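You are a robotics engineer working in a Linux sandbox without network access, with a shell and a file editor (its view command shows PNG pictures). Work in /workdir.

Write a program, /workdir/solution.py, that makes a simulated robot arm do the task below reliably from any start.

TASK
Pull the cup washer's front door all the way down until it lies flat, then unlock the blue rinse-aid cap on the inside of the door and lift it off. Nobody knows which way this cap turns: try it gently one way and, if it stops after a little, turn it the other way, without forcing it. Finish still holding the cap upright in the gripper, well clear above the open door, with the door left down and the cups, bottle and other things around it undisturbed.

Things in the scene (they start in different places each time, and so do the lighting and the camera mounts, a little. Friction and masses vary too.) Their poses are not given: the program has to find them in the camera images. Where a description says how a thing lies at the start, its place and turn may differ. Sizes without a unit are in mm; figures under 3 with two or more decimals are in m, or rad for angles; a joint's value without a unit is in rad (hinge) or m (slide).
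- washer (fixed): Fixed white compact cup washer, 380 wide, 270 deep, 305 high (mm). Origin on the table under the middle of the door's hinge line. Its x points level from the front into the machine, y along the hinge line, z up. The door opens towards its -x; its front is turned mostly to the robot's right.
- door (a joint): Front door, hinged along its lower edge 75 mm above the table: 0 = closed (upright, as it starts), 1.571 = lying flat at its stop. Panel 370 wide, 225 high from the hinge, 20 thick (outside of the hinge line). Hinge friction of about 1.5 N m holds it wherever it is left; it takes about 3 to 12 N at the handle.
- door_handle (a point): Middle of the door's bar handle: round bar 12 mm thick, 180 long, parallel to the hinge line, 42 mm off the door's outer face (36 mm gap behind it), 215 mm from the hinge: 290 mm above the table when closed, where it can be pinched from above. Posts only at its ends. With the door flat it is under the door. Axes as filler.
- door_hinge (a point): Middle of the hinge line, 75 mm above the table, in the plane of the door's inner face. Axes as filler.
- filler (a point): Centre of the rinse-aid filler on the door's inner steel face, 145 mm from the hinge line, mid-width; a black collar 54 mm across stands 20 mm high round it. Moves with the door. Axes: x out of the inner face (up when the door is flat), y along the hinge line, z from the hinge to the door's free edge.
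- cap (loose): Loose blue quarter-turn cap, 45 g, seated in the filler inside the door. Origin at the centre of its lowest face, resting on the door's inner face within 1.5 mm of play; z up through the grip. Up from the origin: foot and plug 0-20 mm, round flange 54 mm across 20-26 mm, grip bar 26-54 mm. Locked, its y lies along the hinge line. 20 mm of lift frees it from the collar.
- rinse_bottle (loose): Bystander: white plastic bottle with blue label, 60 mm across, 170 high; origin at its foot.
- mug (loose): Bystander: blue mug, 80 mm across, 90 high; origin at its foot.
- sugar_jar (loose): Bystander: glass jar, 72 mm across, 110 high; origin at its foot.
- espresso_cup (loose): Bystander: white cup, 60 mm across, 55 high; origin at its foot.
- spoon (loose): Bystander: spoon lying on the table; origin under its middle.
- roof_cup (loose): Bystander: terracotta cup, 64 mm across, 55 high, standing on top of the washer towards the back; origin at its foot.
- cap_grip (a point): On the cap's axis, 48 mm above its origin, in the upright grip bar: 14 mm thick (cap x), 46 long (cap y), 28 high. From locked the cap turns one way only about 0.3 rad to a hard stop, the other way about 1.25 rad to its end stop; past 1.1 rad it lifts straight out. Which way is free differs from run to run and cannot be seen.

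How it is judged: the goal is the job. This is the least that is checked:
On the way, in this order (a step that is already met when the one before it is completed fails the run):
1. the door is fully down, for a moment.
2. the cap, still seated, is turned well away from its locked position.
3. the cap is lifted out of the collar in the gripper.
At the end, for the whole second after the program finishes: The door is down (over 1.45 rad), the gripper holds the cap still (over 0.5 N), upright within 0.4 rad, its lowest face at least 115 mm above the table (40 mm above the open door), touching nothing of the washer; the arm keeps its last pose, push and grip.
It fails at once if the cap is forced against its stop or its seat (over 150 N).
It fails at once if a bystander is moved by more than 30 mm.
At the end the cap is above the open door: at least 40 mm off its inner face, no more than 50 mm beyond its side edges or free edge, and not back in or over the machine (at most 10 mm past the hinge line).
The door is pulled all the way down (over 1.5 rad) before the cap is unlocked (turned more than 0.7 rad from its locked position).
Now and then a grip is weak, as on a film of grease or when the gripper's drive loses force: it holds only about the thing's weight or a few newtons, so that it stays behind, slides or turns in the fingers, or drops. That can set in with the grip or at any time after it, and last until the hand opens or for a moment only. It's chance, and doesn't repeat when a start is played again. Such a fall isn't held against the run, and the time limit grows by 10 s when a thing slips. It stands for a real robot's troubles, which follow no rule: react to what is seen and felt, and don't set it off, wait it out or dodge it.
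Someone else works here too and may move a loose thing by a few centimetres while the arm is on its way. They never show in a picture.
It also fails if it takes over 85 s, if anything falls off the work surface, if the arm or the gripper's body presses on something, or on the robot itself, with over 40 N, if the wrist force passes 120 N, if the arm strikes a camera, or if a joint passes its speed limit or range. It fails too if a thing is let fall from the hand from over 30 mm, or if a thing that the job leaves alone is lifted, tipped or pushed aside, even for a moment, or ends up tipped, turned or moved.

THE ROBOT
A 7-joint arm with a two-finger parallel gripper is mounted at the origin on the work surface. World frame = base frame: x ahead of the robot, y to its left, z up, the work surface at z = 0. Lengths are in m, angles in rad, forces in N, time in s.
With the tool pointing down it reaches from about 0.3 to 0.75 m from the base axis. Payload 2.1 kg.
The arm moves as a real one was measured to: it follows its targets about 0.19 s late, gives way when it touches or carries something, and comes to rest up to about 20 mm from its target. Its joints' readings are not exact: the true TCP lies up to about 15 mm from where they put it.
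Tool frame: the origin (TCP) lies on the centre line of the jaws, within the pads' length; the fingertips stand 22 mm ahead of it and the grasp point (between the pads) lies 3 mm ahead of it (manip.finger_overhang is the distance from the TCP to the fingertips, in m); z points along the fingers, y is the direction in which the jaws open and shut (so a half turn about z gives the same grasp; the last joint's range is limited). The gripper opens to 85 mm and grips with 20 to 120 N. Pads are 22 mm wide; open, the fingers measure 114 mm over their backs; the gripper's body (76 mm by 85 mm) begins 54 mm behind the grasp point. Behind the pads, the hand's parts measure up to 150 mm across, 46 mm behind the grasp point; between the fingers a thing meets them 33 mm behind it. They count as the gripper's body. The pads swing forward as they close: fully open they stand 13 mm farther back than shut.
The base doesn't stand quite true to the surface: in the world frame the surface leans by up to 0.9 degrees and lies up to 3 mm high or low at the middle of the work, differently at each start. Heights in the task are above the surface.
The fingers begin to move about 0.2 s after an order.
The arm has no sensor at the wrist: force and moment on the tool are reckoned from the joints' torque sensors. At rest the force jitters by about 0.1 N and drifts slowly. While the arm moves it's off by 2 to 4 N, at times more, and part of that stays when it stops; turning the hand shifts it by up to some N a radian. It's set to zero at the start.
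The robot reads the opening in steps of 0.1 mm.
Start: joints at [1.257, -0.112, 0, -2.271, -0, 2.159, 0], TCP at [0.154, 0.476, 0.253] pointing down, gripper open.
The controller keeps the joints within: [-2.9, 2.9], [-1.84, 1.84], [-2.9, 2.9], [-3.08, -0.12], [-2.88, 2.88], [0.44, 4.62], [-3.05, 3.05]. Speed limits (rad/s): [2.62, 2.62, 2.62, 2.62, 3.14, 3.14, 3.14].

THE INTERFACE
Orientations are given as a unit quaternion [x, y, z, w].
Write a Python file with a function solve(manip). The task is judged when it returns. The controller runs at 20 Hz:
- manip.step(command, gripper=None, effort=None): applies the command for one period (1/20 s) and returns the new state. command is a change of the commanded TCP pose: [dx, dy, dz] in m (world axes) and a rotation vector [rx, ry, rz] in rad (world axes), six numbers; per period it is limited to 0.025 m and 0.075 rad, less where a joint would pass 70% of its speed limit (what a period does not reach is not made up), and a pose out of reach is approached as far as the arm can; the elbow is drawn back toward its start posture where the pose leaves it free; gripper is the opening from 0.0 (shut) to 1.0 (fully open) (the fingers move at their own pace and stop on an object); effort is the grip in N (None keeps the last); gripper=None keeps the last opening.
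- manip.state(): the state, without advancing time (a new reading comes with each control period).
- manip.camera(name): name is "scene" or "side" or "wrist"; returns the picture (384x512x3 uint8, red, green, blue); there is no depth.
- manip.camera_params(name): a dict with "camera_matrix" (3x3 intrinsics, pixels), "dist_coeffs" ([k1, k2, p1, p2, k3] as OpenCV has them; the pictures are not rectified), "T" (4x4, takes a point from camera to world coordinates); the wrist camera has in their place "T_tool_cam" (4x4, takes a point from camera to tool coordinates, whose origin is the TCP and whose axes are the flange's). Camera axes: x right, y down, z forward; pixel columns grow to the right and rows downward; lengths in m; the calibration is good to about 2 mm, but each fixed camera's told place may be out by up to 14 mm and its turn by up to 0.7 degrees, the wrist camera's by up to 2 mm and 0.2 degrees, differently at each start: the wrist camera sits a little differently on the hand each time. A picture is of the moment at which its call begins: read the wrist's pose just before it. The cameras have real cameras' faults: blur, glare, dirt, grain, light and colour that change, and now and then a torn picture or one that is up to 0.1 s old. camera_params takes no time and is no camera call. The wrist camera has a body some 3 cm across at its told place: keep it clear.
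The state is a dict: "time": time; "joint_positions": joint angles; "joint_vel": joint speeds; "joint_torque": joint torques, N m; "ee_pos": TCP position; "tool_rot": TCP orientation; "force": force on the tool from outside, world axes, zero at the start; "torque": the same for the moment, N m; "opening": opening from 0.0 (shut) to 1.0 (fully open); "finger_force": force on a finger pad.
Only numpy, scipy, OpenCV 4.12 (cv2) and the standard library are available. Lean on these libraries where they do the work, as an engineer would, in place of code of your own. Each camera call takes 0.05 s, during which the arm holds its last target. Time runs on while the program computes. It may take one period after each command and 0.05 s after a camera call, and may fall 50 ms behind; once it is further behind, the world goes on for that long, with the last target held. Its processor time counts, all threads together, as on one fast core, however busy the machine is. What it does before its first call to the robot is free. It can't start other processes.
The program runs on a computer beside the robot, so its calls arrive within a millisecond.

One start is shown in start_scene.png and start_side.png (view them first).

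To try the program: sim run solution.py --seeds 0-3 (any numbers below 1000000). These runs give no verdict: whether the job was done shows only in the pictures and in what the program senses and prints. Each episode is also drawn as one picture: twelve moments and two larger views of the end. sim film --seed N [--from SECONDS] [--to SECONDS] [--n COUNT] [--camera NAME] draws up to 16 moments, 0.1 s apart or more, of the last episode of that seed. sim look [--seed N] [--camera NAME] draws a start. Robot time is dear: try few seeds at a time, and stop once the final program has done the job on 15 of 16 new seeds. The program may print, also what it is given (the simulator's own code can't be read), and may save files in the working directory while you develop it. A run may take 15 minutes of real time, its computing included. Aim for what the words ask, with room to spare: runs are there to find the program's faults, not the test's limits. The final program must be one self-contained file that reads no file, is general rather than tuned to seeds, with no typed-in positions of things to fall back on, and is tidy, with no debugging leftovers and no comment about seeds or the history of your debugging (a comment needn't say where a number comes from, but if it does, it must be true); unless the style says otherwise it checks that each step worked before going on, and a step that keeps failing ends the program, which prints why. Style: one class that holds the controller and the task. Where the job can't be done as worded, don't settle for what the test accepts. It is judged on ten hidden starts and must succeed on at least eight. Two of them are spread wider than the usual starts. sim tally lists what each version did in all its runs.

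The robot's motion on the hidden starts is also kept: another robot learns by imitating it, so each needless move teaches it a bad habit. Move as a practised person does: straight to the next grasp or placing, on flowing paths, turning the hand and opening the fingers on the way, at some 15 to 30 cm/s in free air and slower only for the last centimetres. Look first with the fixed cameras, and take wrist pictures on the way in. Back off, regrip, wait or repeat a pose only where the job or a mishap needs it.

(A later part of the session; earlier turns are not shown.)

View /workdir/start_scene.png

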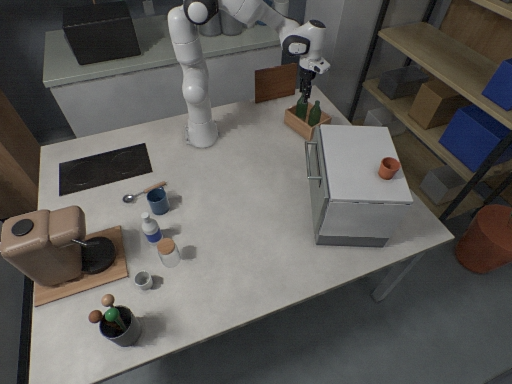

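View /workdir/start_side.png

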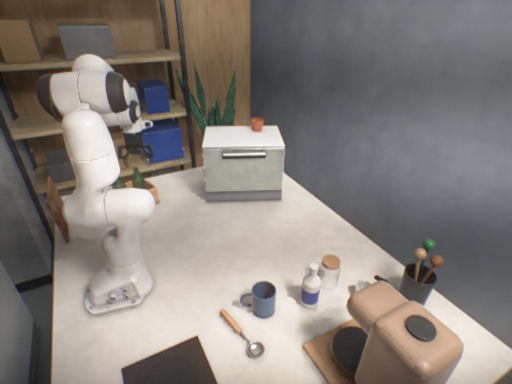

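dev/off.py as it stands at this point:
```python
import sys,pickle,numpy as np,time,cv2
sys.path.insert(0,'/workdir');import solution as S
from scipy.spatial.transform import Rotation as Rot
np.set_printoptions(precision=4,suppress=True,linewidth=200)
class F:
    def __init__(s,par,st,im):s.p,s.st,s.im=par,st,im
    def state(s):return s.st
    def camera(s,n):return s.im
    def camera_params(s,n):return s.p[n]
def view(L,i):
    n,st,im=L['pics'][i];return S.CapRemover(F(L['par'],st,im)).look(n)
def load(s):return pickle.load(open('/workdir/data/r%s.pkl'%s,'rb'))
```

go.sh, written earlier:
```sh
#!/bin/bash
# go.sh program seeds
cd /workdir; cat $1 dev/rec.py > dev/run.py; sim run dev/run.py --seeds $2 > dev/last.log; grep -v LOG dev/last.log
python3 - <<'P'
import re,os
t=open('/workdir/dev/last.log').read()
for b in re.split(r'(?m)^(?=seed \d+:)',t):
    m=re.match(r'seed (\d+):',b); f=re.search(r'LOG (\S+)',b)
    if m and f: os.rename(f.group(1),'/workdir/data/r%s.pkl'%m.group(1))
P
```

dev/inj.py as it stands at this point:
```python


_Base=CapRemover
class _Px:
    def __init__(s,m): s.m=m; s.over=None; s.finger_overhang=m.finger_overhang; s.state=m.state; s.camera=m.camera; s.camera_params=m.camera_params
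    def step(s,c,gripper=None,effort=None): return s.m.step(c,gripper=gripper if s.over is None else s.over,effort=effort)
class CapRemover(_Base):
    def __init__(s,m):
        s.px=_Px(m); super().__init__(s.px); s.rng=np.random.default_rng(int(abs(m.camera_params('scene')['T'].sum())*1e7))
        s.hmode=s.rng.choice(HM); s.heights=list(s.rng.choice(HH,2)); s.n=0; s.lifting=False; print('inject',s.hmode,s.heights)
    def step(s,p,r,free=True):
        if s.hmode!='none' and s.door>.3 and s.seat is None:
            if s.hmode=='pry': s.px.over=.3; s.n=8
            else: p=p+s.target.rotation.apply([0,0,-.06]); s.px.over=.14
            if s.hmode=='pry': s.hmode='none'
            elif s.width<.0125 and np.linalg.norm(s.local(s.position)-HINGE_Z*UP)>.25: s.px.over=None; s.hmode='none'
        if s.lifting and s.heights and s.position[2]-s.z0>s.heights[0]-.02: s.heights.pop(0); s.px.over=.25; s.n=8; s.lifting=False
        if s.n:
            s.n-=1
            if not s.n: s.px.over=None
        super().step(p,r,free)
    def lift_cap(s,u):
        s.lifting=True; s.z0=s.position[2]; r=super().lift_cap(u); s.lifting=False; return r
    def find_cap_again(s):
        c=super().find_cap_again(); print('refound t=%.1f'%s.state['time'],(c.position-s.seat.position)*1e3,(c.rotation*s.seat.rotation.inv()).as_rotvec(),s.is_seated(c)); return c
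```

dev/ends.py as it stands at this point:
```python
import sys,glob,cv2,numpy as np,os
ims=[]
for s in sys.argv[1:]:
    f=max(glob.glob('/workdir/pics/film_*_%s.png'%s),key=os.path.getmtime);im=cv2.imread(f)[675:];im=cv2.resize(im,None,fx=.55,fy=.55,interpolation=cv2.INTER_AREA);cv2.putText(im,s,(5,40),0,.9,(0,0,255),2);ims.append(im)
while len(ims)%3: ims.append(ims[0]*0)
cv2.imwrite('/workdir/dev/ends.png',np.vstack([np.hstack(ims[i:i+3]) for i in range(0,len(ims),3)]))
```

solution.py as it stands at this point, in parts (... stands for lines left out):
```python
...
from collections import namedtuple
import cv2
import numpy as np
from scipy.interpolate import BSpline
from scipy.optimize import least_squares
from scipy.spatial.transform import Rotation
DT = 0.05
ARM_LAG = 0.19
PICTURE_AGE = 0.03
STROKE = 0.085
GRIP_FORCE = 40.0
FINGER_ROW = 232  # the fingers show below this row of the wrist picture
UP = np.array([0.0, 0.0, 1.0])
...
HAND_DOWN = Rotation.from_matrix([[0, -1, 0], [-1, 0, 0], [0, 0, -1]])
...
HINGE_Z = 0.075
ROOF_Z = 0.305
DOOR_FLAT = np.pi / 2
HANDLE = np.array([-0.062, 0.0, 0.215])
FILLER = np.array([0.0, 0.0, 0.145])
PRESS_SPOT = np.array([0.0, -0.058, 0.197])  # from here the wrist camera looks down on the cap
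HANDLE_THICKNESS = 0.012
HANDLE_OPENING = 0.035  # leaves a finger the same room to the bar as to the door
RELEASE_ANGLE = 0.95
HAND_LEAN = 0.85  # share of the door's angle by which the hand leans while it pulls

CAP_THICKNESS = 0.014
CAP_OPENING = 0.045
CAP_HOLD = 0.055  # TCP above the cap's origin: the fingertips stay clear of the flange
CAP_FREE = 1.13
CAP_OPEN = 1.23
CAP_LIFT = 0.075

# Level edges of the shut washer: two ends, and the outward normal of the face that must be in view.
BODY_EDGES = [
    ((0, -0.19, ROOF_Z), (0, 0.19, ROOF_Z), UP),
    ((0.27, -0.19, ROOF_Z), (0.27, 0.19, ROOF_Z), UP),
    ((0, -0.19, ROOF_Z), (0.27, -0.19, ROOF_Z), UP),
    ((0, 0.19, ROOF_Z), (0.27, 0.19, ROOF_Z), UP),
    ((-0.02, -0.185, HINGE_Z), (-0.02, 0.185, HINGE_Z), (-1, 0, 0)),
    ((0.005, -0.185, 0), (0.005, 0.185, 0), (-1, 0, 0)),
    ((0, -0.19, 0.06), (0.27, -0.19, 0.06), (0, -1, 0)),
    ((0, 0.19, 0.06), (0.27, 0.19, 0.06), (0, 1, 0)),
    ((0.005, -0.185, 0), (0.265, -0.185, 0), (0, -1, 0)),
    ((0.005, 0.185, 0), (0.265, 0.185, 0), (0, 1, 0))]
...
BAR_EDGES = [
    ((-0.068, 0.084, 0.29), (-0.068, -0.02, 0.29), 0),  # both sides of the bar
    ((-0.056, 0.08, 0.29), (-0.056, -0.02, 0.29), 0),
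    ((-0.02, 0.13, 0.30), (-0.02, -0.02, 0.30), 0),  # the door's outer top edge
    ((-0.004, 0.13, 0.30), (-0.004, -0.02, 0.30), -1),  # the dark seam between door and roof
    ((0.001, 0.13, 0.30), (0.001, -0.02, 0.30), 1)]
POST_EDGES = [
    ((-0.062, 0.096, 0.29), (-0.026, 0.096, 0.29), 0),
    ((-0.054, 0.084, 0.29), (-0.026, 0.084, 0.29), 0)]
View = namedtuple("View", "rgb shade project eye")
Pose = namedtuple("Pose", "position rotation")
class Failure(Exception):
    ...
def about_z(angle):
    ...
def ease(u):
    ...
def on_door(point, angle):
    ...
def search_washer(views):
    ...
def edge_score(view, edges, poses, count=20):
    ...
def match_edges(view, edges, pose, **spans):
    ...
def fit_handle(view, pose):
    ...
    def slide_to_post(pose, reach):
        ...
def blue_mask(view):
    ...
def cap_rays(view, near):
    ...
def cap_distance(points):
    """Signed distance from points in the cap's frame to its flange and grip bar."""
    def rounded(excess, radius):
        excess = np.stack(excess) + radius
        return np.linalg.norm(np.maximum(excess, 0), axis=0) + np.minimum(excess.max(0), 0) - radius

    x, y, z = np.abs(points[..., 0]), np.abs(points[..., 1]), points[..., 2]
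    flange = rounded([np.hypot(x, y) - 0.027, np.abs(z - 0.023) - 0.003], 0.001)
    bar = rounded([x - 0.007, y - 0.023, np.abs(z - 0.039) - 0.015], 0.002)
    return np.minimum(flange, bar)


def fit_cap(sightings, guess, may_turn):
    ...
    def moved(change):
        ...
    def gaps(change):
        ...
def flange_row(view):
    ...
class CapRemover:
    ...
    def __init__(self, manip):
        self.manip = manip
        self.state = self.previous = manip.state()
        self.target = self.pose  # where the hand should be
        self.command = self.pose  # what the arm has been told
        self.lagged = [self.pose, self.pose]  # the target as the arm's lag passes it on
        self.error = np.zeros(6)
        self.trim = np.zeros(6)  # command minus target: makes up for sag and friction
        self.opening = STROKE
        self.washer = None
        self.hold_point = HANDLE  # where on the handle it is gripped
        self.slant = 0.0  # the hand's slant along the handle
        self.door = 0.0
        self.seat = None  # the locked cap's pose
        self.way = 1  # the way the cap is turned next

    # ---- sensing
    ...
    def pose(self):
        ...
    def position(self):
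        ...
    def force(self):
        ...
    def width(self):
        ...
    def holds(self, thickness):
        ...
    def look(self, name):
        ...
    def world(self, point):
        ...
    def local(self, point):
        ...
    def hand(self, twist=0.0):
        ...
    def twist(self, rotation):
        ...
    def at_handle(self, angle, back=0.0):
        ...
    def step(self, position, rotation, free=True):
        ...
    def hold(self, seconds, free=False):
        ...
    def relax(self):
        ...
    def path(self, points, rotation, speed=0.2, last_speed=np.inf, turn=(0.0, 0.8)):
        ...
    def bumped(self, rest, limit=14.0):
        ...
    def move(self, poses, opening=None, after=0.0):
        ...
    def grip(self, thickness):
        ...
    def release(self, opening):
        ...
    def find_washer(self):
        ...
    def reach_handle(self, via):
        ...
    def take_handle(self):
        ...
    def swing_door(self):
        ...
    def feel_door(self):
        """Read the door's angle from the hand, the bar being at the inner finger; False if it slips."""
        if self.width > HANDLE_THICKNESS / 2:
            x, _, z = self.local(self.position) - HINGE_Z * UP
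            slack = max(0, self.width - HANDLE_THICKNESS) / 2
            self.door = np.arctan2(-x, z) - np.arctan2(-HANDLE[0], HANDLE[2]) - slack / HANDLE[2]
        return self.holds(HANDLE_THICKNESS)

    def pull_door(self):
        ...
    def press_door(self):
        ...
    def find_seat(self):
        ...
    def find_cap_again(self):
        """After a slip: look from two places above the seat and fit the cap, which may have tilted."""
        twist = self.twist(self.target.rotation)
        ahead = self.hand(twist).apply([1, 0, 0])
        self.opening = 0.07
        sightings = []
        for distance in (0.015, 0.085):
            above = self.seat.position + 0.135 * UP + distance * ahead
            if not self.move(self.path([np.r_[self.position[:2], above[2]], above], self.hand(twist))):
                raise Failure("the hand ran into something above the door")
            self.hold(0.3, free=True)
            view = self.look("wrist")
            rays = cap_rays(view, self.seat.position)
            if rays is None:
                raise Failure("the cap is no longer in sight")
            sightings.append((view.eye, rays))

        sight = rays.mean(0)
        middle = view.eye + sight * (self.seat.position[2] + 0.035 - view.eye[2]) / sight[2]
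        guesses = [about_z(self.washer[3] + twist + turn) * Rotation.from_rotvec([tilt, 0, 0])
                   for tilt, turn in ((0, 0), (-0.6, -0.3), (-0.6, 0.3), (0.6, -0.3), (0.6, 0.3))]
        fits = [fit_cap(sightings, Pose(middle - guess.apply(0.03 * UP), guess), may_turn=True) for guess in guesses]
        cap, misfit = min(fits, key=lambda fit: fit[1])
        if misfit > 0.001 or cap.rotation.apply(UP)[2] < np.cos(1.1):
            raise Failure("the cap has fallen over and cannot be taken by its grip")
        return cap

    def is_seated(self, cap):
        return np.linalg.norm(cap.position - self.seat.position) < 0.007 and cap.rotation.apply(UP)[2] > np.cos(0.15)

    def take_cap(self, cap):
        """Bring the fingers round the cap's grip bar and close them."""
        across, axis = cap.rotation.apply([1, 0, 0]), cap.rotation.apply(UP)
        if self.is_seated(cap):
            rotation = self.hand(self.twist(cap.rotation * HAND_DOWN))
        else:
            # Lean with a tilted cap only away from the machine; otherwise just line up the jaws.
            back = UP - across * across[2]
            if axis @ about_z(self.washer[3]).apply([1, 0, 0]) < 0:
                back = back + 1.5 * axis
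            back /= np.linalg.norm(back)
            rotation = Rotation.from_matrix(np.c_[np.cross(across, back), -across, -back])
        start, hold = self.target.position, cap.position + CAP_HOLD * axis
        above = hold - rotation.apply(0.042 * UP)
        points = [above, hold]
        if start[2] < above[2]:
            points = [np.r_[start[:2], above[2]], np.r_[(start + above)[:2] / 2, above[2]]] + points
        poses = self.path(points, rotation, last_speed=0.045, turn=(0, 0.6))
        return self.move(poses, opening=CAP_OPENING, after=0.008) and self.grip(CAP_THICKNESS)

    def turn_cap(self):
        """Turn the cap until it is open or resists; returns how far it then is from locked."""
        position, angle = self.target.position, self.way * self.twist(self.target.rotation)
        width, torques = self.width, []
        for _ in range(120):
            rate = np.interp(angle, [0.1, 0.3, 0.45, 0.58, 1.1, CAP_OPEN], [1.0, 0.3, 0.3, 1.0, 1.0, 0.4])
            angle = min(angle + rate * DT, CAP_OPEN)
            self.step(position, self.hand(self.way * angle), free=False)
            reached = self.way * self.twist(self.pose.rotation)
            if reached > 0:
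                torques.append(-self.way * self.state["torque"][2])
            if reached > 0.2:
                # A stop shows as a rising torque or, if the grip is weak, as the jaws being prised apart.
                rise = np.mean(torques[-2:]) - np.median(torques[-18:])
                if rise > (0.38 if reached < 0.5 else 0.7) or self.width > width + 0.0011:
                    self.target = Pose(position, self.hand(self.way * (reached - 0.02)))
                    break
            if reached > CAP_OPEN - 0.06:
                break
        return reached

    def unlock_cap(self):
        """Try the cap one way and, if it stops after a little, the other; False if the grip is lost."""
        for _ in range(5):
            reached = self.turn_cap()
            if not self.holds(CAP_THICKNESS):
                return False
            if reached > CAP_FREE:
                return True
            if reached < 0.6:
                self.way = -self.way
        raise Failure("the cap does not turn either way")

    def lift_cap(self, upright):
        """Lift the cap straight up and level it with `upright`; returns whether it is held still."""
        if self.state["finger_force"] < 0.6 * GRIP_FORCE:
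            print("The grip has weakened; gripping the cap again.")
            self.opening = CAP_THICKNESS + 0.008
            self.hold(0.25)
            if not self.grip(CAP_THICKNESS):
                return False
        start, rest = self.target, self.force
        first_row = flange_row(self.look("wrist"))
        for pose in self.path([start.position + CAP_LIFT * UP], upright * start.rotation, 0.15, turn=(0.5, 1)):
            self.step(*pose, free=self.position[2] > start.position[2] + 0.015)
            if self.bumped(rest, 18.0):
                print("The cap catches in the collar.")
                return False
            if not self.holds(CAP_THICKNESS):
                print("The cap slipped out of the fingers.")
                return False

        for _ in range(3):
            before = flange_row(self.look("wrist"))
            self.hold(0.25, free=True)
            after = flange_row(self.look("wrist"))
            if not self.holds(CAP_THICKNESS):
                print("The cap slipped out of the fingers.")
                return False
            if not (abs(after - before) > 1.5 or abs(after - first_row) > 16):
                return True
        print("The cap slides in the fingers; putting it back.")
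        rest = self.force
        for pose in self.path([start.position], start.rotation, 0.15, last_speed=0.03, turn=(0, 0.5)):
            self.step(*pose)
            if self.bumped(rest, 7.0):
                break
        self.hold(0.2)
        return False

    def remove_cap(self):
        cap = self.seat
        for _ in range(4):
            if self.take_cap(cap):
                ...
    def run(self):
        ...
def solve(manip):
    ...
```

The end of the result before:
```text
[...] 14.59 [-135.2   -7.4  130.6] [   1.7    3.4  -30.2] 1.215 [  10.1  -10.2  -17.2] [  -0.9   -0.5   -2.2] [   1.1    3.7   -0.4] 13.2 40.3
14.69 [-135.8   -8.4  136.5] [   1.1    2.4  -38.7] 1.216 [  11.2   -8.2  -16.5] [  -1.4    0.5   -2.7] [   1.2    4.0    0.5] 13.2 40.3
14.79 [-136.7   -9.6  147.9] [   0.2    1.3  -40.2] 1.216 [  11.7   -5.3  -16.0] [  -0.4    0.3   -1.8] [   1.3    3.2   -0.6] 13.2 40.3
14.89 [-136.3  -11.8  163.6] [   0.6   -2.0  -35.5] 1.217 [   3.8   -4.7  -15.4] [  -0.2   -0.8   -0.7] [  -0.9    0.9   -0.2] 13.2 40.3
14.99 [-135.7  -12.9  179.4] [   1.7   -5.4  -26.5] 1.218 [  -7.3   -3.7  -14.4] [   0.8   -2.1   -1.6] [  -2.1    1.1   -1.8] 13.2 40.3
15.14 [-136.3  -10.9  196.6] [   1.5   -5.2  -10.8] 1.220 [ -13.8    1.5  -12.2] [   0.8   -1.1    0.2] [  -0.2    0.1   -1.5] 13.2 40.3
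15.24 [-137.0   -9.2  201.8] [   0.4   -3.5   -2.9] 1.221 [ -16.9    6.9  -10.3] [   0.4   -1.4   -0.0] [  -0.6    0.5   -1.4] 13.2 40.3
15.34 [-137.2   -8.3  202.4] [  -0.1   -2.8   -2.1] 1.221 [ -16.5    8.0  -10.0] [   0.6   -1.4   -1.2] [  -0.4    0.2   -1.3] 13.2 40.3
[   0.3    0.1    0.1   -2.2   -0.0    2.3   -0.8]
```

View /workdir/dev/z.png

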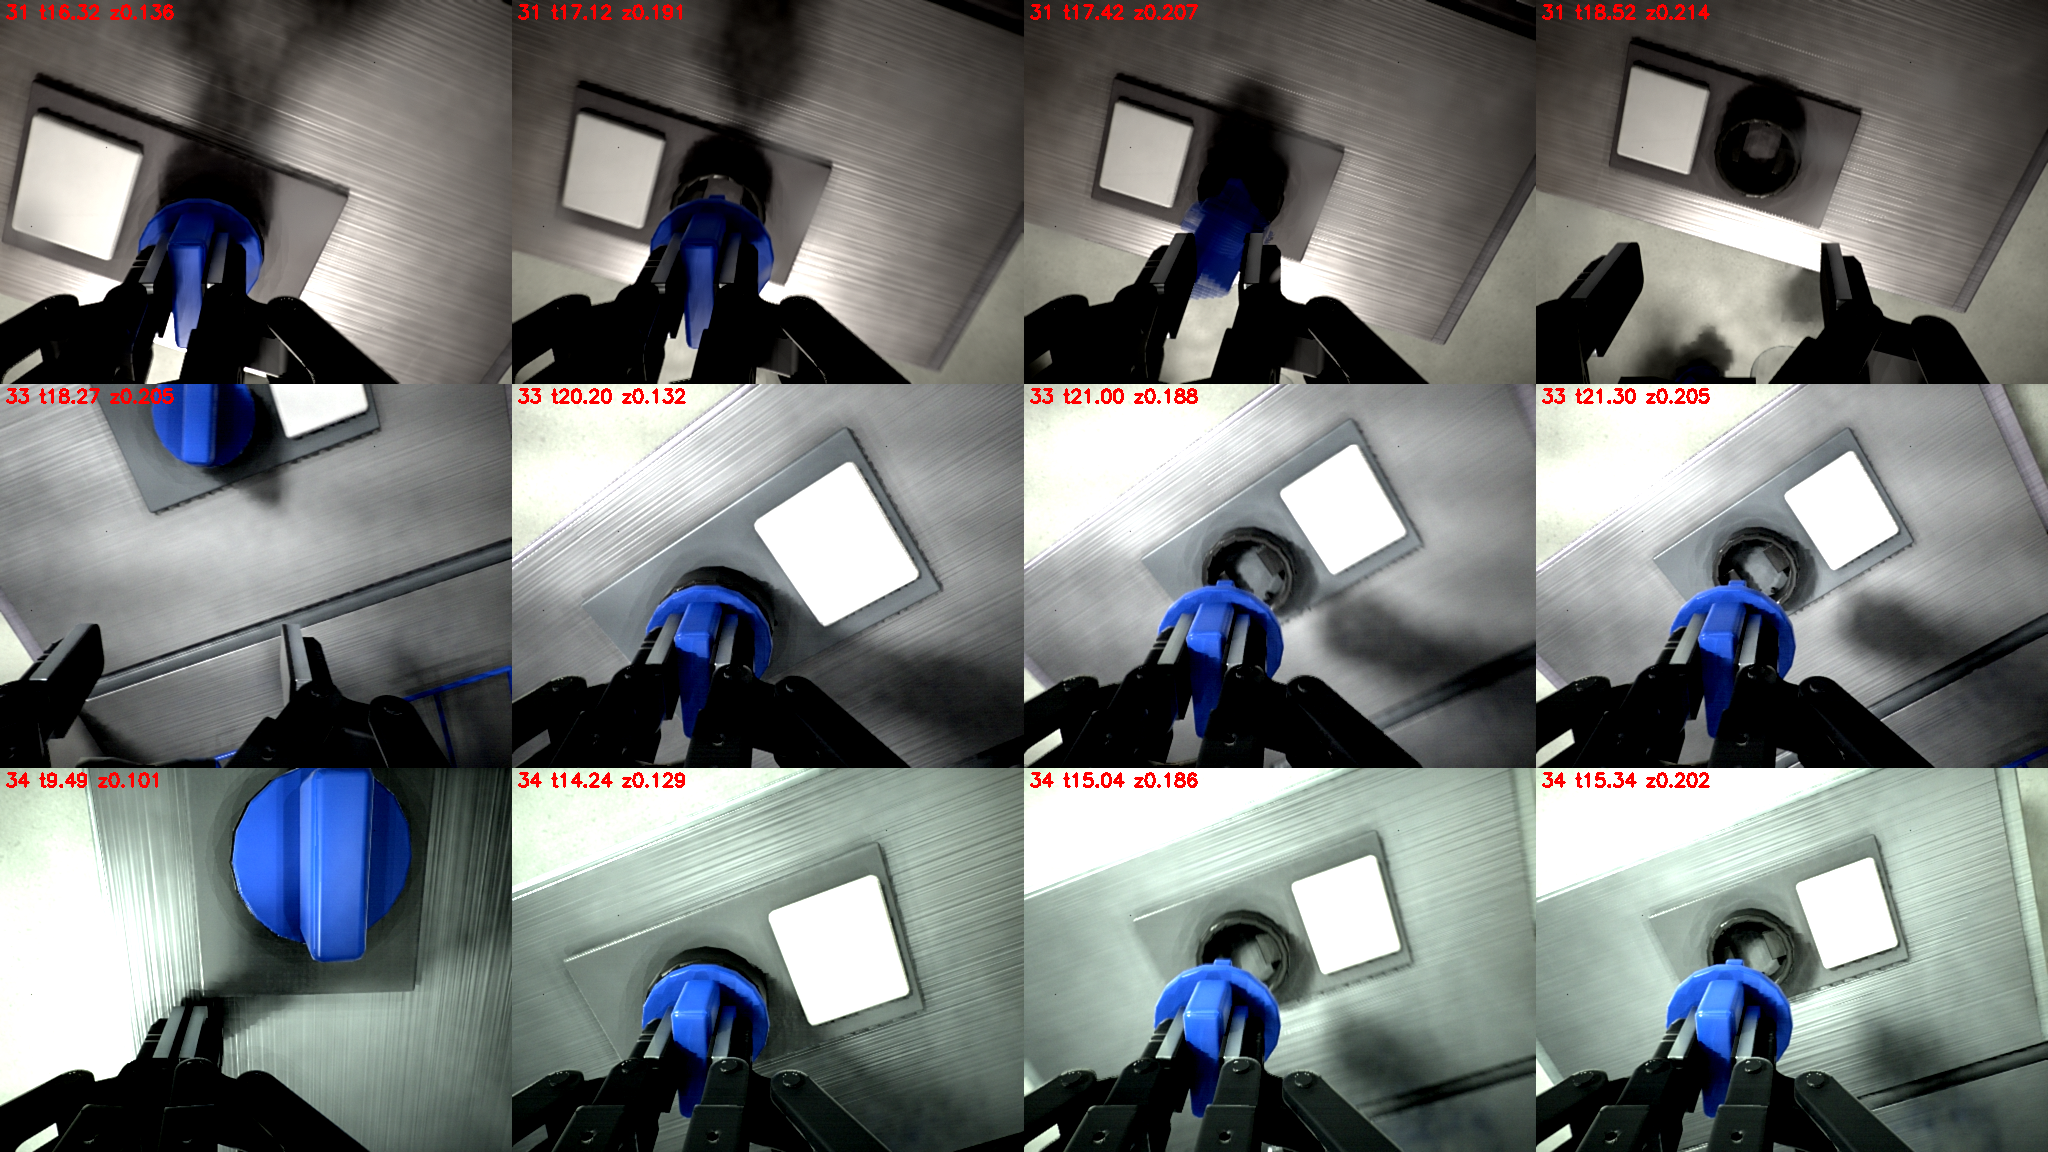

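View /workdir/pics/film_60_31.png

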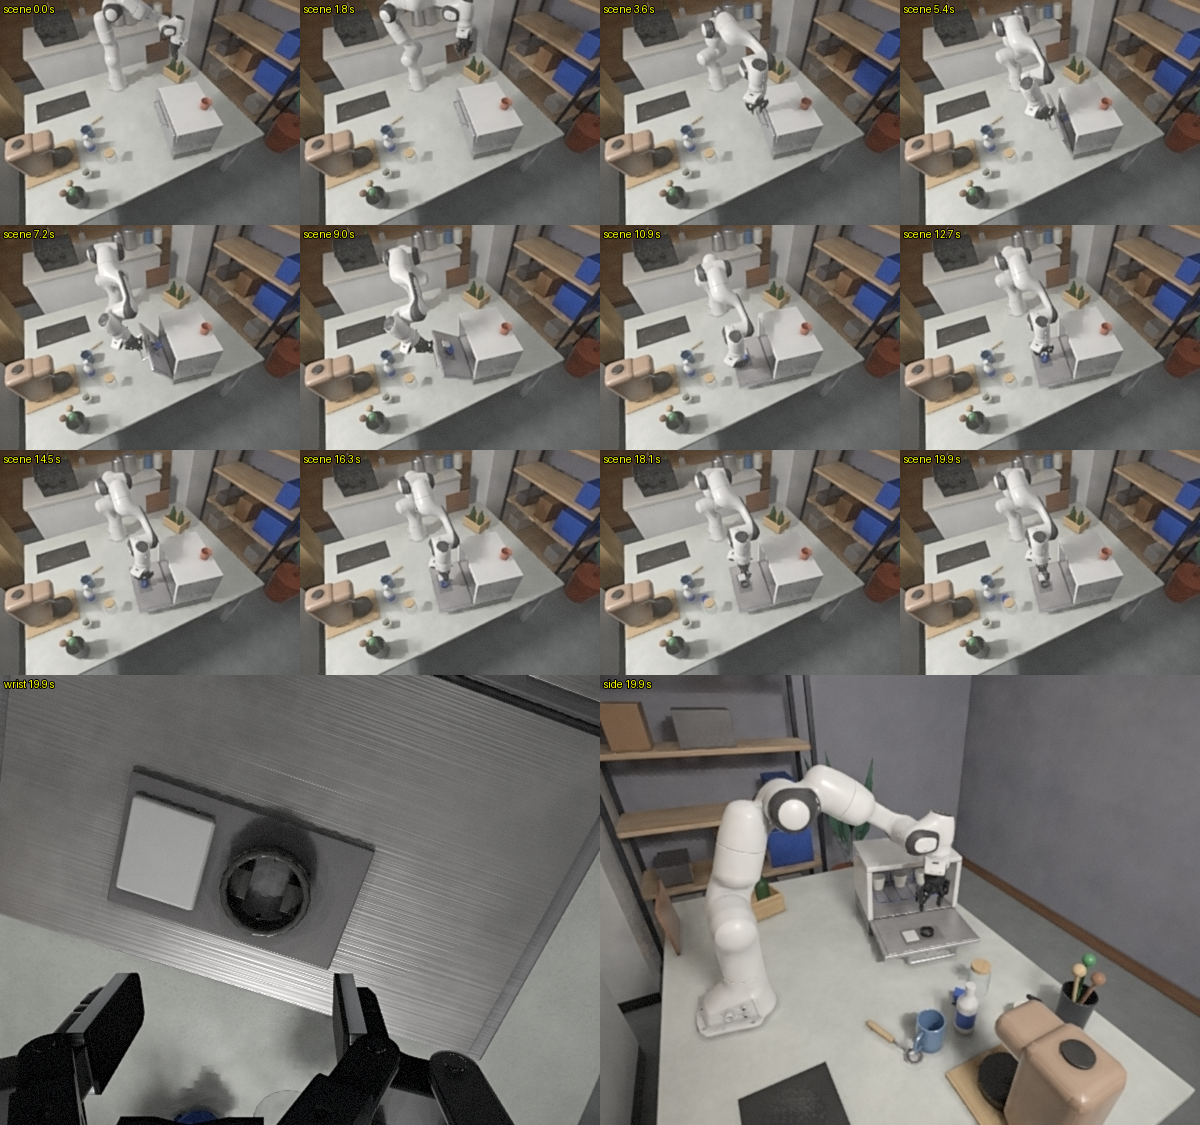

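```bash
cd /workdir; python3 - <<'E'
s=open('solution.py').read()
def rep(a,b):
    global s
    assert s.count(a)==1,a
    s=s.replace(a,b)
rep("CAP_LIFT = 0.075","CAP_LIFT = 0.07")
rep("CAP_THICKNESS = 0.014\n","FLANGE = np.array([0.0, 0.0, 0.023])  # the middle of the cap's flange\nCAP_THICKNESS = 0.014\n")
rep("np.abs(z - 0.023) - 0.003","np.abs(z - FLANGE[2]) - 0.003")
rep("CAP_FREE = 1.13\nCAP_OPEN = 1.23\n","CAP_FREE = 1.13  # turned this far it lifts out\nCAP_OPEN = 1.23  # just short of the end stop\n")
rep("if self.width > HANDLE_THICKNESS / 2:",'if self.width > HANDLE_THICKNESS / 2 and self.state["finger_force"] > 0.5:')
rep("        self.way = 1  # the way the cap is turned next\n","        self.way = 1  # the way the cap is turned next\n        self.unlocked = False\n")
rep('''        ahead = self.hand(twist).apply([1, 0, 0])
''','''        ahead, aside = self.hand(twist).apply([[1, 0, 0], [0, 1, 0]])
''')
rep('''        for distance in (0.015, 0.085):
            above = self.seat.position + 0.135 * UP + distance * ahead
''','''        for offset in (0.015 * ahead, 0.045 * ahead + 0.05 * aside):
            above = self.seat.position + 0.135 * UP + offset
''')
rep('''        return np.linalg.norm(cap.position - self.seat.position) < 0.007 and cap.rotation.apply(UP)[2] > np.cos(0.15)
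''','''        offset = cap.position + cap.rotation.apply(FLANGE) - self.seat.position - FLANGE
        return not self.unlocked or (np.linalg.norm(offset) < 0.005 and cap.rotation.apply(UP)[2] > np.cos(0.2))
''')
rep('''            rotation = self.hand(self.twist(cap.rotation * HAND_DOWN))
''','''            rotation, axis = self.hand(self.twist(cap.rotation * HAND_DOWN)), UP
''')
rep('''        start, hold = self.target.position, cap.position + CAP_HOLD * axis
''','''        start = self.target.position
        hold = cap.position + cap.rotation.apply(FLANGE) + (CAP_HOLD - FLANGE[2]) * axis
''')
rep('''            if reached > CAP_FREE:
''','''            if reached > CAP_FREE:
                self.unlocked = True
''')
rep('''        print("The cap slides in the fingers; putting it back.")
        rest = self.force
        for pose in self.path([start.position], start.rotation, 0.15, last_speed=0.03, turn=(0, 0.5)):
            self.step(*pose)
            if self.bumped(rest, 7.0):
                break
        self.hold(0.2)
        return False
''','''        print("The cap slides in the fingers; putting it back.")
        self.set_down(start)
        return False

    def set_down(self, place):
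        """Lower the cap to where it was taken from, or until it touches."""
        rest = self.force
        for pose in self.path([place.position], place.rotation, 0.15, last_speed=0.03, turn=(0, 0.5)):
            self.step(*pose)
            if self.position[2] < place.position[2] + 0.04 and self.bumped(rest, 7.0):
                break
        self.hold(0.2)
''')
open('solution.py','w').write(s)
E
sed -i "s/p=p+s.target.rotation.apply(\[0,0,-.06\])/p=p+s.target.rotation.apply([0,0,-.06]) if s.state['finger_force']<10 else p/" dev/inj.py
cat >> dev/inj.py <<'E'
_fr=flange_row; _fake=[0]
def flange_row(v):
    if _fake[0]: _fake[0]-=1; return 190+3*_fake[0]
    return _fr(v)
_l=CapRemover.lift_cap
def _lift(s,u):
    if s.heights and s.heights[0]>1: s.heights.pop(0); s.heights.clear(); _fake[0]=7
    r=_l(s,u); _fake[0]=0; return r
CapRemover.lift_cap=_lift
E
(cat solution.py dev/inj.py; echo "HM=['lost','none','none'];HH=[0.021,.04,.05,9]") > dev/inj_run.py; dev/go.sh dev/inj_run.py 36-43
```

```text
seed 36: ran (23.8 s, 0.3 s of it while the program computed)
  peaks (forces smoothed over 0.04 s; joint_speed as a share of its limit): {'wrist_N': 13.85, 'joint_speed': 0.51}
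  printed:
    inject none [0.050000000000000003, 0.050000000000000003]
    The cap slipped out of the fingers.
    refound t=17.1 [  1.7352  -2.5758  13.0735] [ 0.2288 -0.301   1.265 ] False
    The cap slipped out of the fingers.
    Stopped: the cap has fallen over and cannot be taken by its grip
seed 37: ran (25.57 s, 0.27 s of it while the program computed)
  peaks (forces smoothed over 0.04 s; joint_speed as a share of its limit): {'wrist_N': 13.15, 'joint_speed': 0.38}
  printed:
    inject none [9.0, 0.040000000000000001]
    The cap slides in the fingers; putting it back.
    refound t=20.3 [  5.4678 -18.5857  16.1931] [-0.4773 -0.5814 -1.1786] False
    The door is down and the cap is held above it.
seed 38: ran (30.54 s, 0.49 s of it while the program computed)
  peaks (forces smoothed over 0.04 s; joint_speed as a share of its limit): {'wrist_N': 12.24, 'joint_speed': 0.51}
  printed:
    inject none [0.040000000000000001, 9.0]
    The cap slipped out of the fingers.
    refound t=17.9 [  4.7129  -6.3346  11.6717] [-0.1616 -0.4724 -1.3053] False
    The cap slides in the fingers; putting it back.
    refound t=25.8 [  4.2509  -7.0152  12.7101] [-0.2208 -0.4384 -1.1239] False
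    The door is down and the cap is held above it.
seed 39: ran (28.26 s, 0.31 s of it while the program computed)
  peaks (forces smoothed over 0.04 s; joint_speed as a share of its limit): {'wrist_N': 18.43, 'joint_speed': 0.69}
  printed:
    inject none [0.040000000000000001, 0.040000000000000001]
    The cap slipped out of the fingers.
    refound t=18.6 [  6.9382   1.4728  15.0815] [ 0.5634 -0.2301 -1.2091] False
    The cap slipped out of the fingers.
    refound t=23.7 [  1.7434   9.9762  13.3285] [ 0.3735  0.3384 -1.2801] False
    The door is down and the cap is held above it.
seed 40: ran (24.1 s, 0.15 s of it while the program computed)
  peaks (forces smoothed over 0.04 s; joint_speed as a share of its limit): {'wrist_N': 15.7, 'joint_speed': 0.59}
  printed:
    inject none [0.050000000000000003, 0.040000000000000001]
    The cap slipped out of the fingers.
    refound t=18.8 [-0.733  -1.3712  5.2708] [-0.1879 -0.0649 -1.3408] False
    The cap slipped out of the fingers.
    Stopped: the cap is no longer in sight
seed 41: ran (27.72 s, 0.33 s of it while the program computed)
  peaks (forces smoothed over 0.04 s; joint_speed as a share of its limit): {'wrist_N': 14.94, 'joint_speed': 0.64}
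  printed:
    inject none [0.050000000000000003, 0.040000000000000001]
    The cap slipped out of the fingers.
    refound t=17.1 [  9.0542  14.8791  18.3953] [ 0.4974 -0.7336  1.3059] False
    The cap slipped out of the fingers.
    refound t=22.8 [  8.7715   9.742   19.3322] [ 0.2373 -0.5862  1.5254] False
    The door is down and the cap is held above it.
seed 42: ran (35.79 s, 0.54 s of it while the program computed)
  peaks (forces smoothed over 0.04 s; joint_speed as a share of its limit): {'wrist_N': 20.93, 'joint_speed': 0.37}
  printed:
    inject lost [0.021000000000000001, 9.0]
    The handle slipped; gripping it again.
    The cap slipped out of the fingers.
    refound t=20.2 [ 5.8151 -4.1762  4.6805] [-0.0714 -0.0871  0.9467] False
    The cap catches in the collar.
    refound t=24.9 [ 6.9544 -6.3334  8.9864] [-0.1594 -0.0762  0.7229] False
    The cap catches in the collar.
    refound t=29.6 [ 4.2522 -5.6713  9.3557] [-0.1536 -0.0094  0.5162] False
    The cap catches in the collar.
    refound t=34.3 [  4.2676  -6.2773  10.3699] [-0.1469 -0.0502  0.3263] False
    Stopped: the cap could not be lifted off
seed 43: ran (37.31 s, 0.46 s of it while the program computed)
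  peaks (forces smoothed over 0.04 s; joint_speed as a share of its limit): {'wrist_N': 20.76, 'joint_speed': 0.41}
  printed:
    inject lost [0.040000000000000001, 0.040000000000000001]
    The handle slipped; gripping it again.
    The cap slipped out of the fingers.
    refound t=21.4 [ 2.0624 -0.8873  0.0057] [ 0.1588  0.1059 -1.7338] True
    The cap catches in the collar.
    refound t=26.2 [ 3.219  -0.6427 -0.271 ] [ 0.0183 -0.0458 -1.8451] True
    The cap catches in the collar.
    refound t=31.0 [ 5.0366 -0.1901  2.6922] [ 0.1855  0.0231 -1.4067] False
    The cap slipped out of the fingers.
    refound t=35.9 [  8.4689 -20.8471  15.8333] [-0.4941 -0.7925 -1.2511] False
    Stopped: the cap could not be lifted off
seed 36 drawn, picture: /workdir/pics/film_68_36.png
seed 37 drawn, picture: /workdir/pics/film_68_37.png
seed 38 drawn, picture: /workdir/pics/film_68_38.png
seed 39 drawn, picture: /workdir/pics/film_68_39.png
seed 40 drawn, picture: /workdir/pics/film_68_40.png
seed 41 drawn, picture: /workdir/pics/film_68_41.png
seed 42 drawn, picture: /workdir/pics/film_68_42.png
seed 43 drawn, picture: /workdir/pics/film_68_43.png
8 run
```

```bash
cd /workdir; cat > dev/t4.py <<'E'
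import sys;sys.path.insert(0,'/workdir/dev');from off import *
np.set_printoptions(precision=2)
ims=[]
for s in (36,37,38,39,40,41,42,43):
    L=load(s);w0,sc=S.search_washer([view(L,0),view(L,1)]);ii=[i for i,p in enumerate(L['pics']) if p[0]=='wrist']
    hi=[i for i in ii if L['pics'][i][1]['time']<5];w=np.median([S.fit_handle(view(L,i),w0) for i in hi][-3:],0)
    g=S.Pose(w[:3]+S.about_z(w[3]).apply(S.on_door(S.FILLER,np.pi/2)),S.about_z(w[3]));ci=ii[len(hi):]
    v=view(L,ci[0]);seat,m=S.fit_cap([(v.eye,S.cap_rays(v,g.position))],g,False)
    li=[i for i in ci if L['pics'][i][1]['opening']>.7]
    for a,b in zip(li[::2],li[1::2]):
        V=[view(L,a),view(L,b)];sg=[(v.eye,S.cap_rays(v,seat.position)) for v in V]
        if any(r is None for _,r in sg):continue
        R=Rot.from_quat(L['pics'][a][1]['tool_rot'])*S.HAND_DOWN;tw=R.as_rotvec()[2]
        tw=(R*S.about_z(-w[3])).as_rotvec()[2]
        p,m=S.fit_cap(sg,S.Pose(seat.position,S.about_z(w[3]+np.clip(tw,-1.23,1.23))),False)
        print(s,len(ims)//2,'tw %.2f'%tw,(p.position-seat.position)*1e3,'%.2f'%(m*1e3))
        for v in V:
            o=v.rgb.copy();cv2.drawContours(o,cv2.findContours(S.blue_mask(v),cv2.RETR_LIST,cv2.CHAIN_APPROX_NONE)[0],-1,(255,0,0),1);cv2.putText(o,'%d/%d'%(s,len(ims)//2),(90,20),0,.7,(255,0,0),2);ims.append(o[:260,80:400])
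while len(ims)%6: ims.append(ims[0]*0)
cv2.imwrite('dev/z.png',np.vstack([np.hstack(ims[i:i+6]) for i in range(0,len(ims),6)])[...,::-1])
E
python3 dev/t4.py; python3 dev/ends.py 37 38 39 41
```

View /workdir/dev/z.png

View /workdir/dev/ends.png

```text
36 0 tw 1.23 [ -1.39 -12.47  18.35] 1.35
36 1 tw 1.27 [  6.12 -10.17  26.53] 1.61
37 2 tw -1.24 [-1.34  3.51 26.54] 1.48
38 3 tw -1.24 [-0.93  2.74 11.29] 0.92
38 4 tw -1.29 [-1.27  3.26 12.7 ] 0.94
39 5 tw -1.23 [-5.82 -6.16 16.97] 1.30
39 6 tw -1.23 [2.4  0.45 8.85] 1.41
40 7 tw -1.23 [0.53 2.58 5.89] 0.55
41 8 tw 1.24 [ 2.36 -8.75 26.02] 1.43
41 9 tw 1.33 [ 3.47 -5.28 18.62] 1.08
42 10 tw 1.20 [ 3.68 -3.77  2.16] 0.39
42 11 tw 0.94 [ 4.31 -3.43  6.38] 0.48
42 12 tw 0.73 [ 3.21 -2.25  6.54] 0.60
42 13 tw 0.53 [ 2.73 -2.88  7.47] 0.57
43 14 tw -1.26 [ 0.45 -3.87  4.47] 0.89
43 15 tw -1.48 [2.07 0.46 1.68] 0.63
43 16 tw -1.56 [ 2.37 -2.9   5.2 ] 0.94
43 17 tw -1.42 [-0.63  4.83 25.09] 1.46
```

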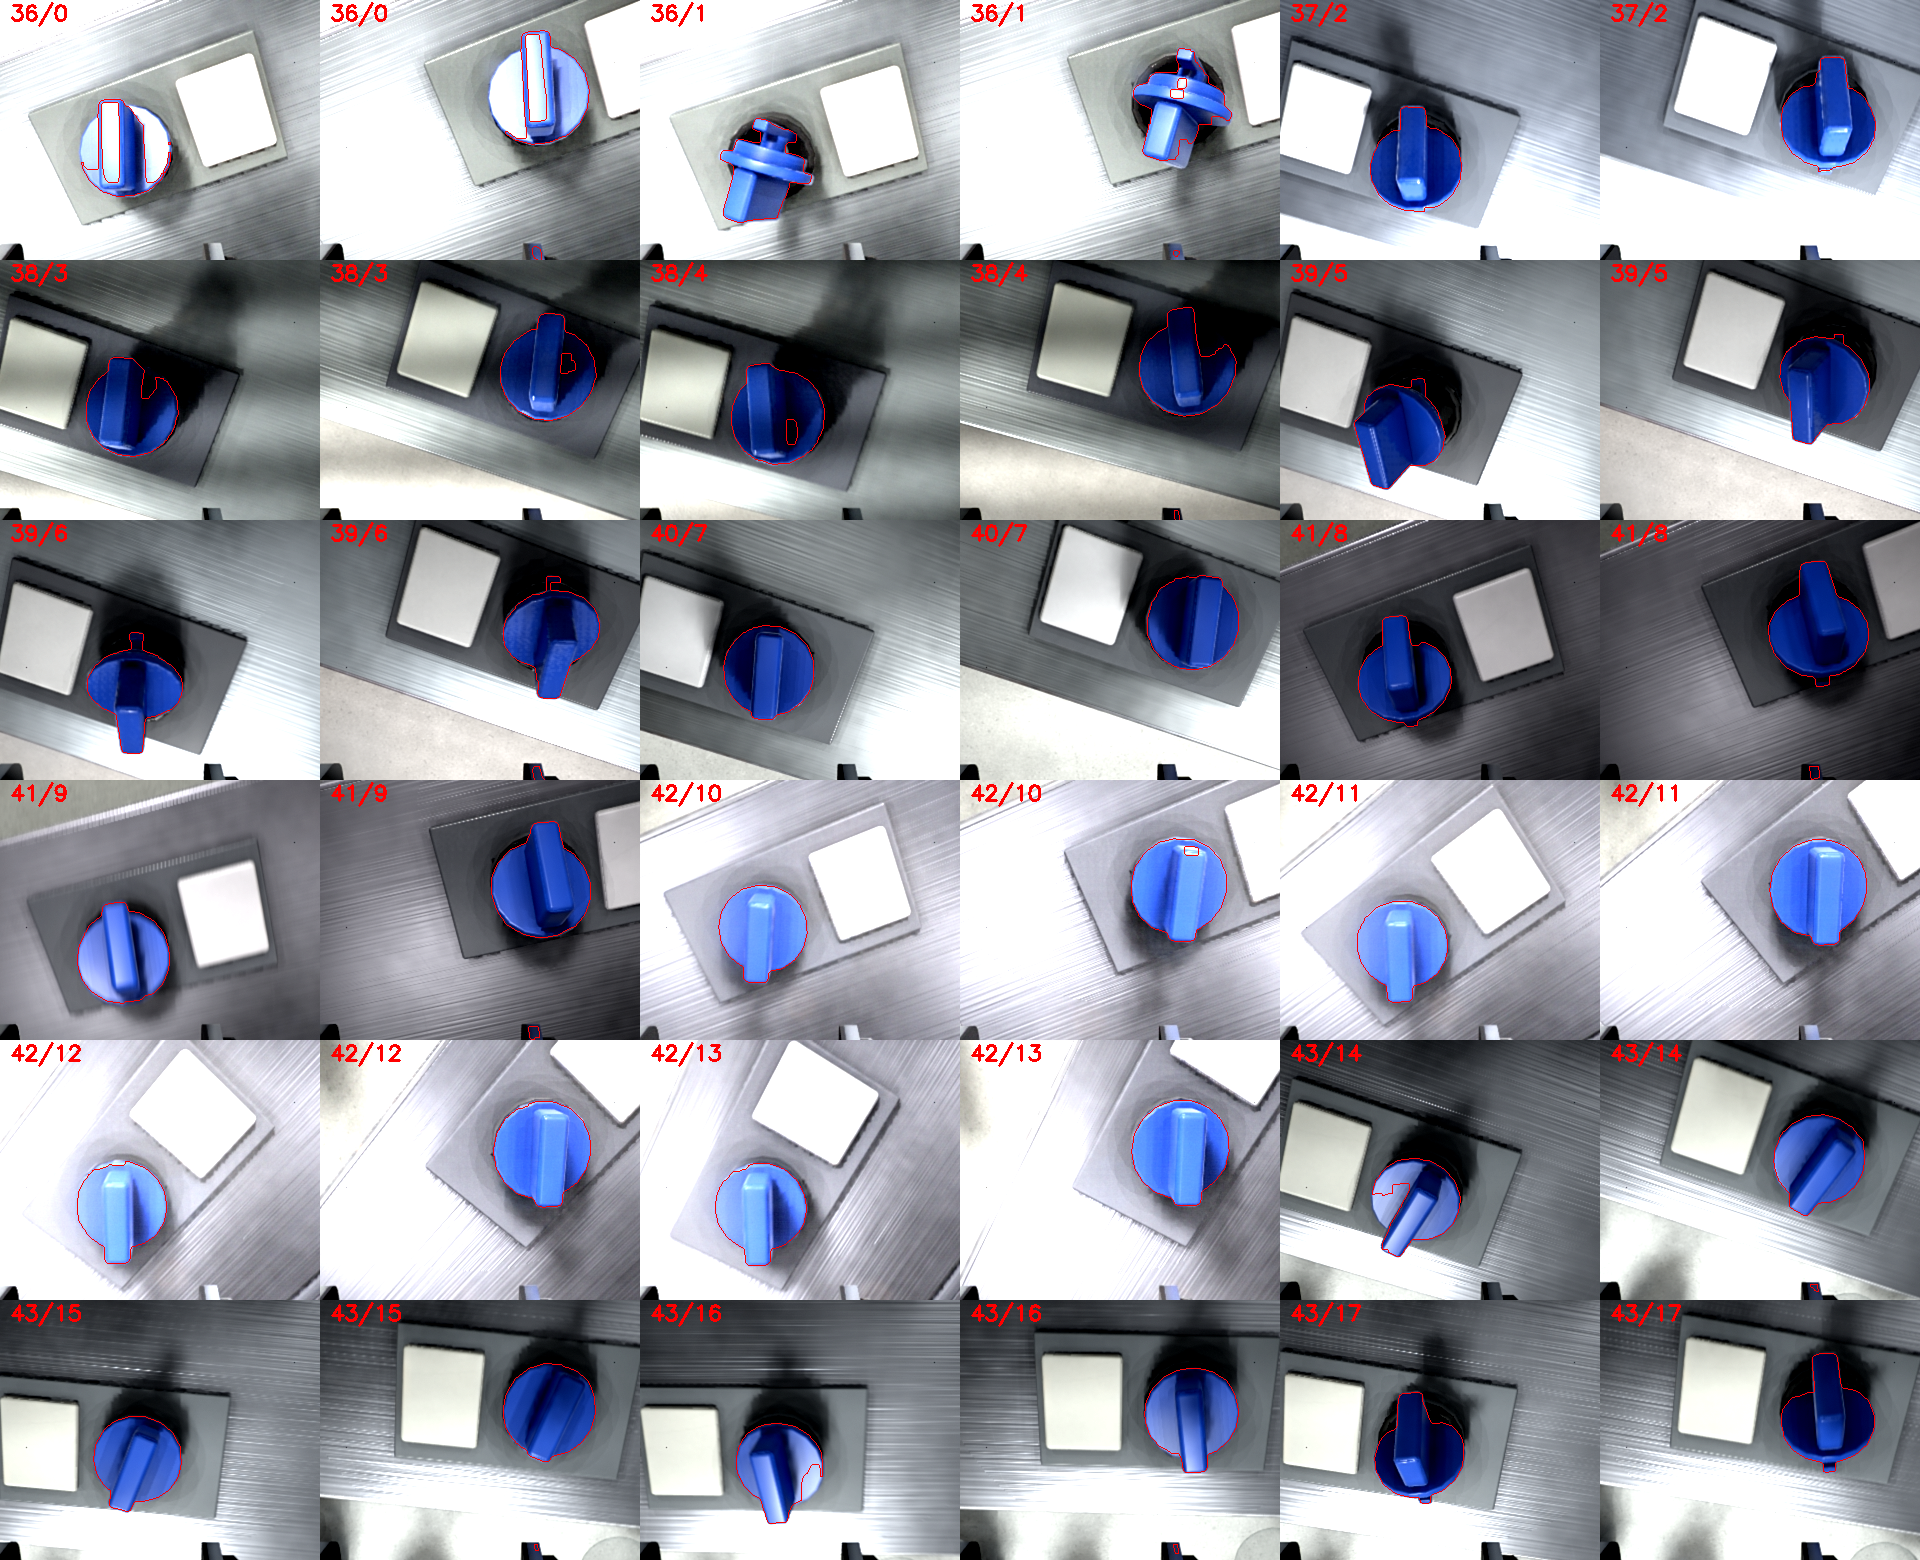

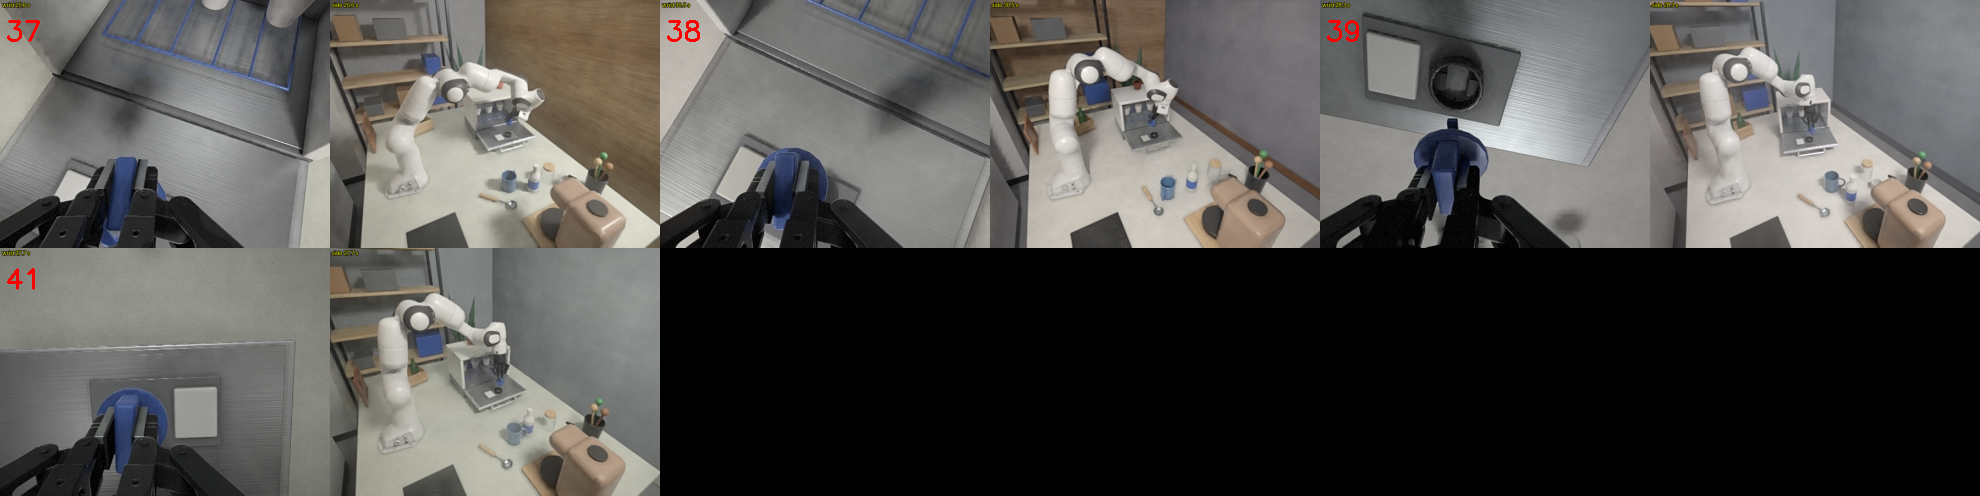

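```bash
cd /workdir; python3 - <<'E'
s=open('solution.py').read()
def rep(a,b):
    global s
    assert s.count(a)==1,a
    s=s.replace(a,b)
rep('''"""After a slip: look from two places above the seat and fit the cap, which may have tilted."""
''','''"""After a slip: see whether the cap is in its seat; if not, fit its tilted pose from two looks."""
''')
rep('''        self.opening = 0.07
        sightings = []
''','''        in_seat = Pose(self.seat.position, about_z(self.washer[3] + twist))
        self.opening = 0.07
        sightings = []
''')
rep('''            sightings.append((view.eye, rays))
''','''            sightings.append((view.eye, rays))
            cap, misfit = fit_cap(sightings, in_seat, may_turn=False)
            if not self.unlocked and misfit < 0.001:
                return cap
            if misfit < 0.0007 and self.is_seated(cap):
                return in_seat
''')
rep("(np.linalg.norm(offset) < 0.005 and cap.rotation.apply(UP)[2] > np.cos(0.2))","(np.linalg.norm(offset) < 0.009 and cap.rotation.apply(UP)[2] > np.cos(0.25))")
rep("angle = min(angle + rate * DT, CAP_OPEN)","angle += np.clip(CAP_OPEN - angle, -rate * DT, rate * DT)")
rep("if rise > (0.38 if reached < 0.5 else 0.7) or self.width > width + 0.0011:","if (rise > 0.38 and reached < 0.5) or abs(rise) > 0.7 or self.width > width + 0.0011:")
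rep("if reached > CAP_OPEN - 0.06:","if abs(reached - CAP_OPEN) < 0.06:")
open('solution.py','w').write(s)
E
sed -i 's/p,m=S.fit_cap(sg,/p,m=S.fit_cap(sg[:1],/' dev/t4.py; python3 dev/t4.py
(cat solution.py dev/inj.py; echo "HM=['none'];HH=[0.019,0.019,.021,.03]") > dev/inj_run.py; dev/go.sh dev/inj_run.py 42-45
```

```text
36 0 tw 1.23 [ -1.68 -11.87  17.42] 1.31
36 1 tw 1.27 [  5.06 -10.19  29.47] 1.53
37 2 tw -1.24 [-1.61  6.8  32.84] 1.46
38 3 tw -1.24 [-0.94  1.92  9.43] 0.95
38 4 tw -1.29 [-1.24  2.86 11.86] 0.89
39 5 tw -1.23 [-7.02  3.42 35.24] 1.49
39 6 tw -1.23 [2.31 2.3  8.81] 1.29
40 7 tw -1.23 [0.46 2.41 6.34] 0.42
41 8 tw 1.24 [  0.19 -10.44  31.17] 1.45
41 9 tw 1.33 [ 3.42 -4.68 18.15] 0.91
42 10 tw 1.20 [ 4.27 -3.49  1.23] 0.30
42 11 tw 0.94 [ 5.23 -2.8   5.06] 0.31
42 12 tw 0.73 [ 4.87 -1.24  4.33] 0.44
42 13 tw 0.53 [ 3.76 -2.39  6.97] 0.37
43 14 tw -1.26 [ 0.7  -4.69  3.26] 0.89
43 15 tw -1.48 [ 2.1  -0.33 -0.12] 0.56
43 16 tw -1.56 [ 1.54 -5.02 -1.78] 0.92
43 17 tw -1.42 [ 0.52  7.59 26.12] 1.50
seed 42: ran (26.6 s, 0.35 s of it while the program computed)
  peaks (forces smoothed over 0.04 s; joint_speed as a share of its limit): {'wrist_N': 12.18, 'joint_speed': 0.38}
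  printed:
    inject none [0.019, 0.019]
    The cap slipped out of the fingers.
    refound t=18.9 [ 0.  0.  0.] [ 0.     0.     1.199] True
    The cap slipped out of the fingers.
    refound t=22.2 [ 0.  0.  0.] [ 0.      0.      1.2218] True
    The door is down and the cap is held above it.
seed 43: ran (24.62 s, 0.17 s of it while the program computed)
  peaks (forces smoothed over 0.04 s; joint_speed as a share of its limit): {'wrist_N': 13.64, 'joint_speed': 0.39}
  printed:
    inject none [0.019, 0.019]
    The cap slipped out of the fingers.
    refound t=17.3 [ 0.  0.  0.] [ 0.      0.     -1.2226] True
    The cap slipped out of the fingers.
    refound t=20.6 [ 0.  0.  0.] [ 0.     0.    -1.228] True
    The door is down and the cap is held above it.
seed 44: ran (28.78 s, 0.28 s of it while the program computed)
  peaks (forces smoothed over 0.04 s; joint_speed as a share of its limit): {'wrist_N': 13.08, 'joint_speed': 0.49}
  printed:
    inject none [0.029999999999999999, 0.019]
    The cap slipped out of the fingers.
    refound t=18.4 [ 10.0065 -16.7412  12.0517] [-0.2214 -0.7394 -1.1363] False
    The cap slipped out of the fingers.
    refound t=23.0 [ 11.7199 -21.8707  16.0375] [-0.388  -0.8915 -1.0712] False
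    The door is down and the cap is held above it.
seed 45: ran (23.78 s, 0.38 s of it while the program computed)
  peaks (forces smoothed over 0.04 s; joint_speed as a share of its limit): {'wrist_N': 14.16, 'joint_speed': 0.69}
  printed:
    inject none [0.029999999999999999, 0.029999999999999999]
    The cap slipped out of the fingers.
    refound t=17.6 [  6.8442  18.4759  23.5345] [ 0.5478 -0.8478  1.4198] False
    The cap slipped out of the fingers.
    Stopped: the cap is no longer in sight
seed 42 drawn, picture: /workdir/pics/film_72_42.png
seed 43 drawn, picture: /workdir/pics/film_72_43.png
seed 44 drawn, picture: /workdir/pics/film_72_44.png
seed 45 drawn, picture: /workdir/pics/film_72_45.png
4 run
```

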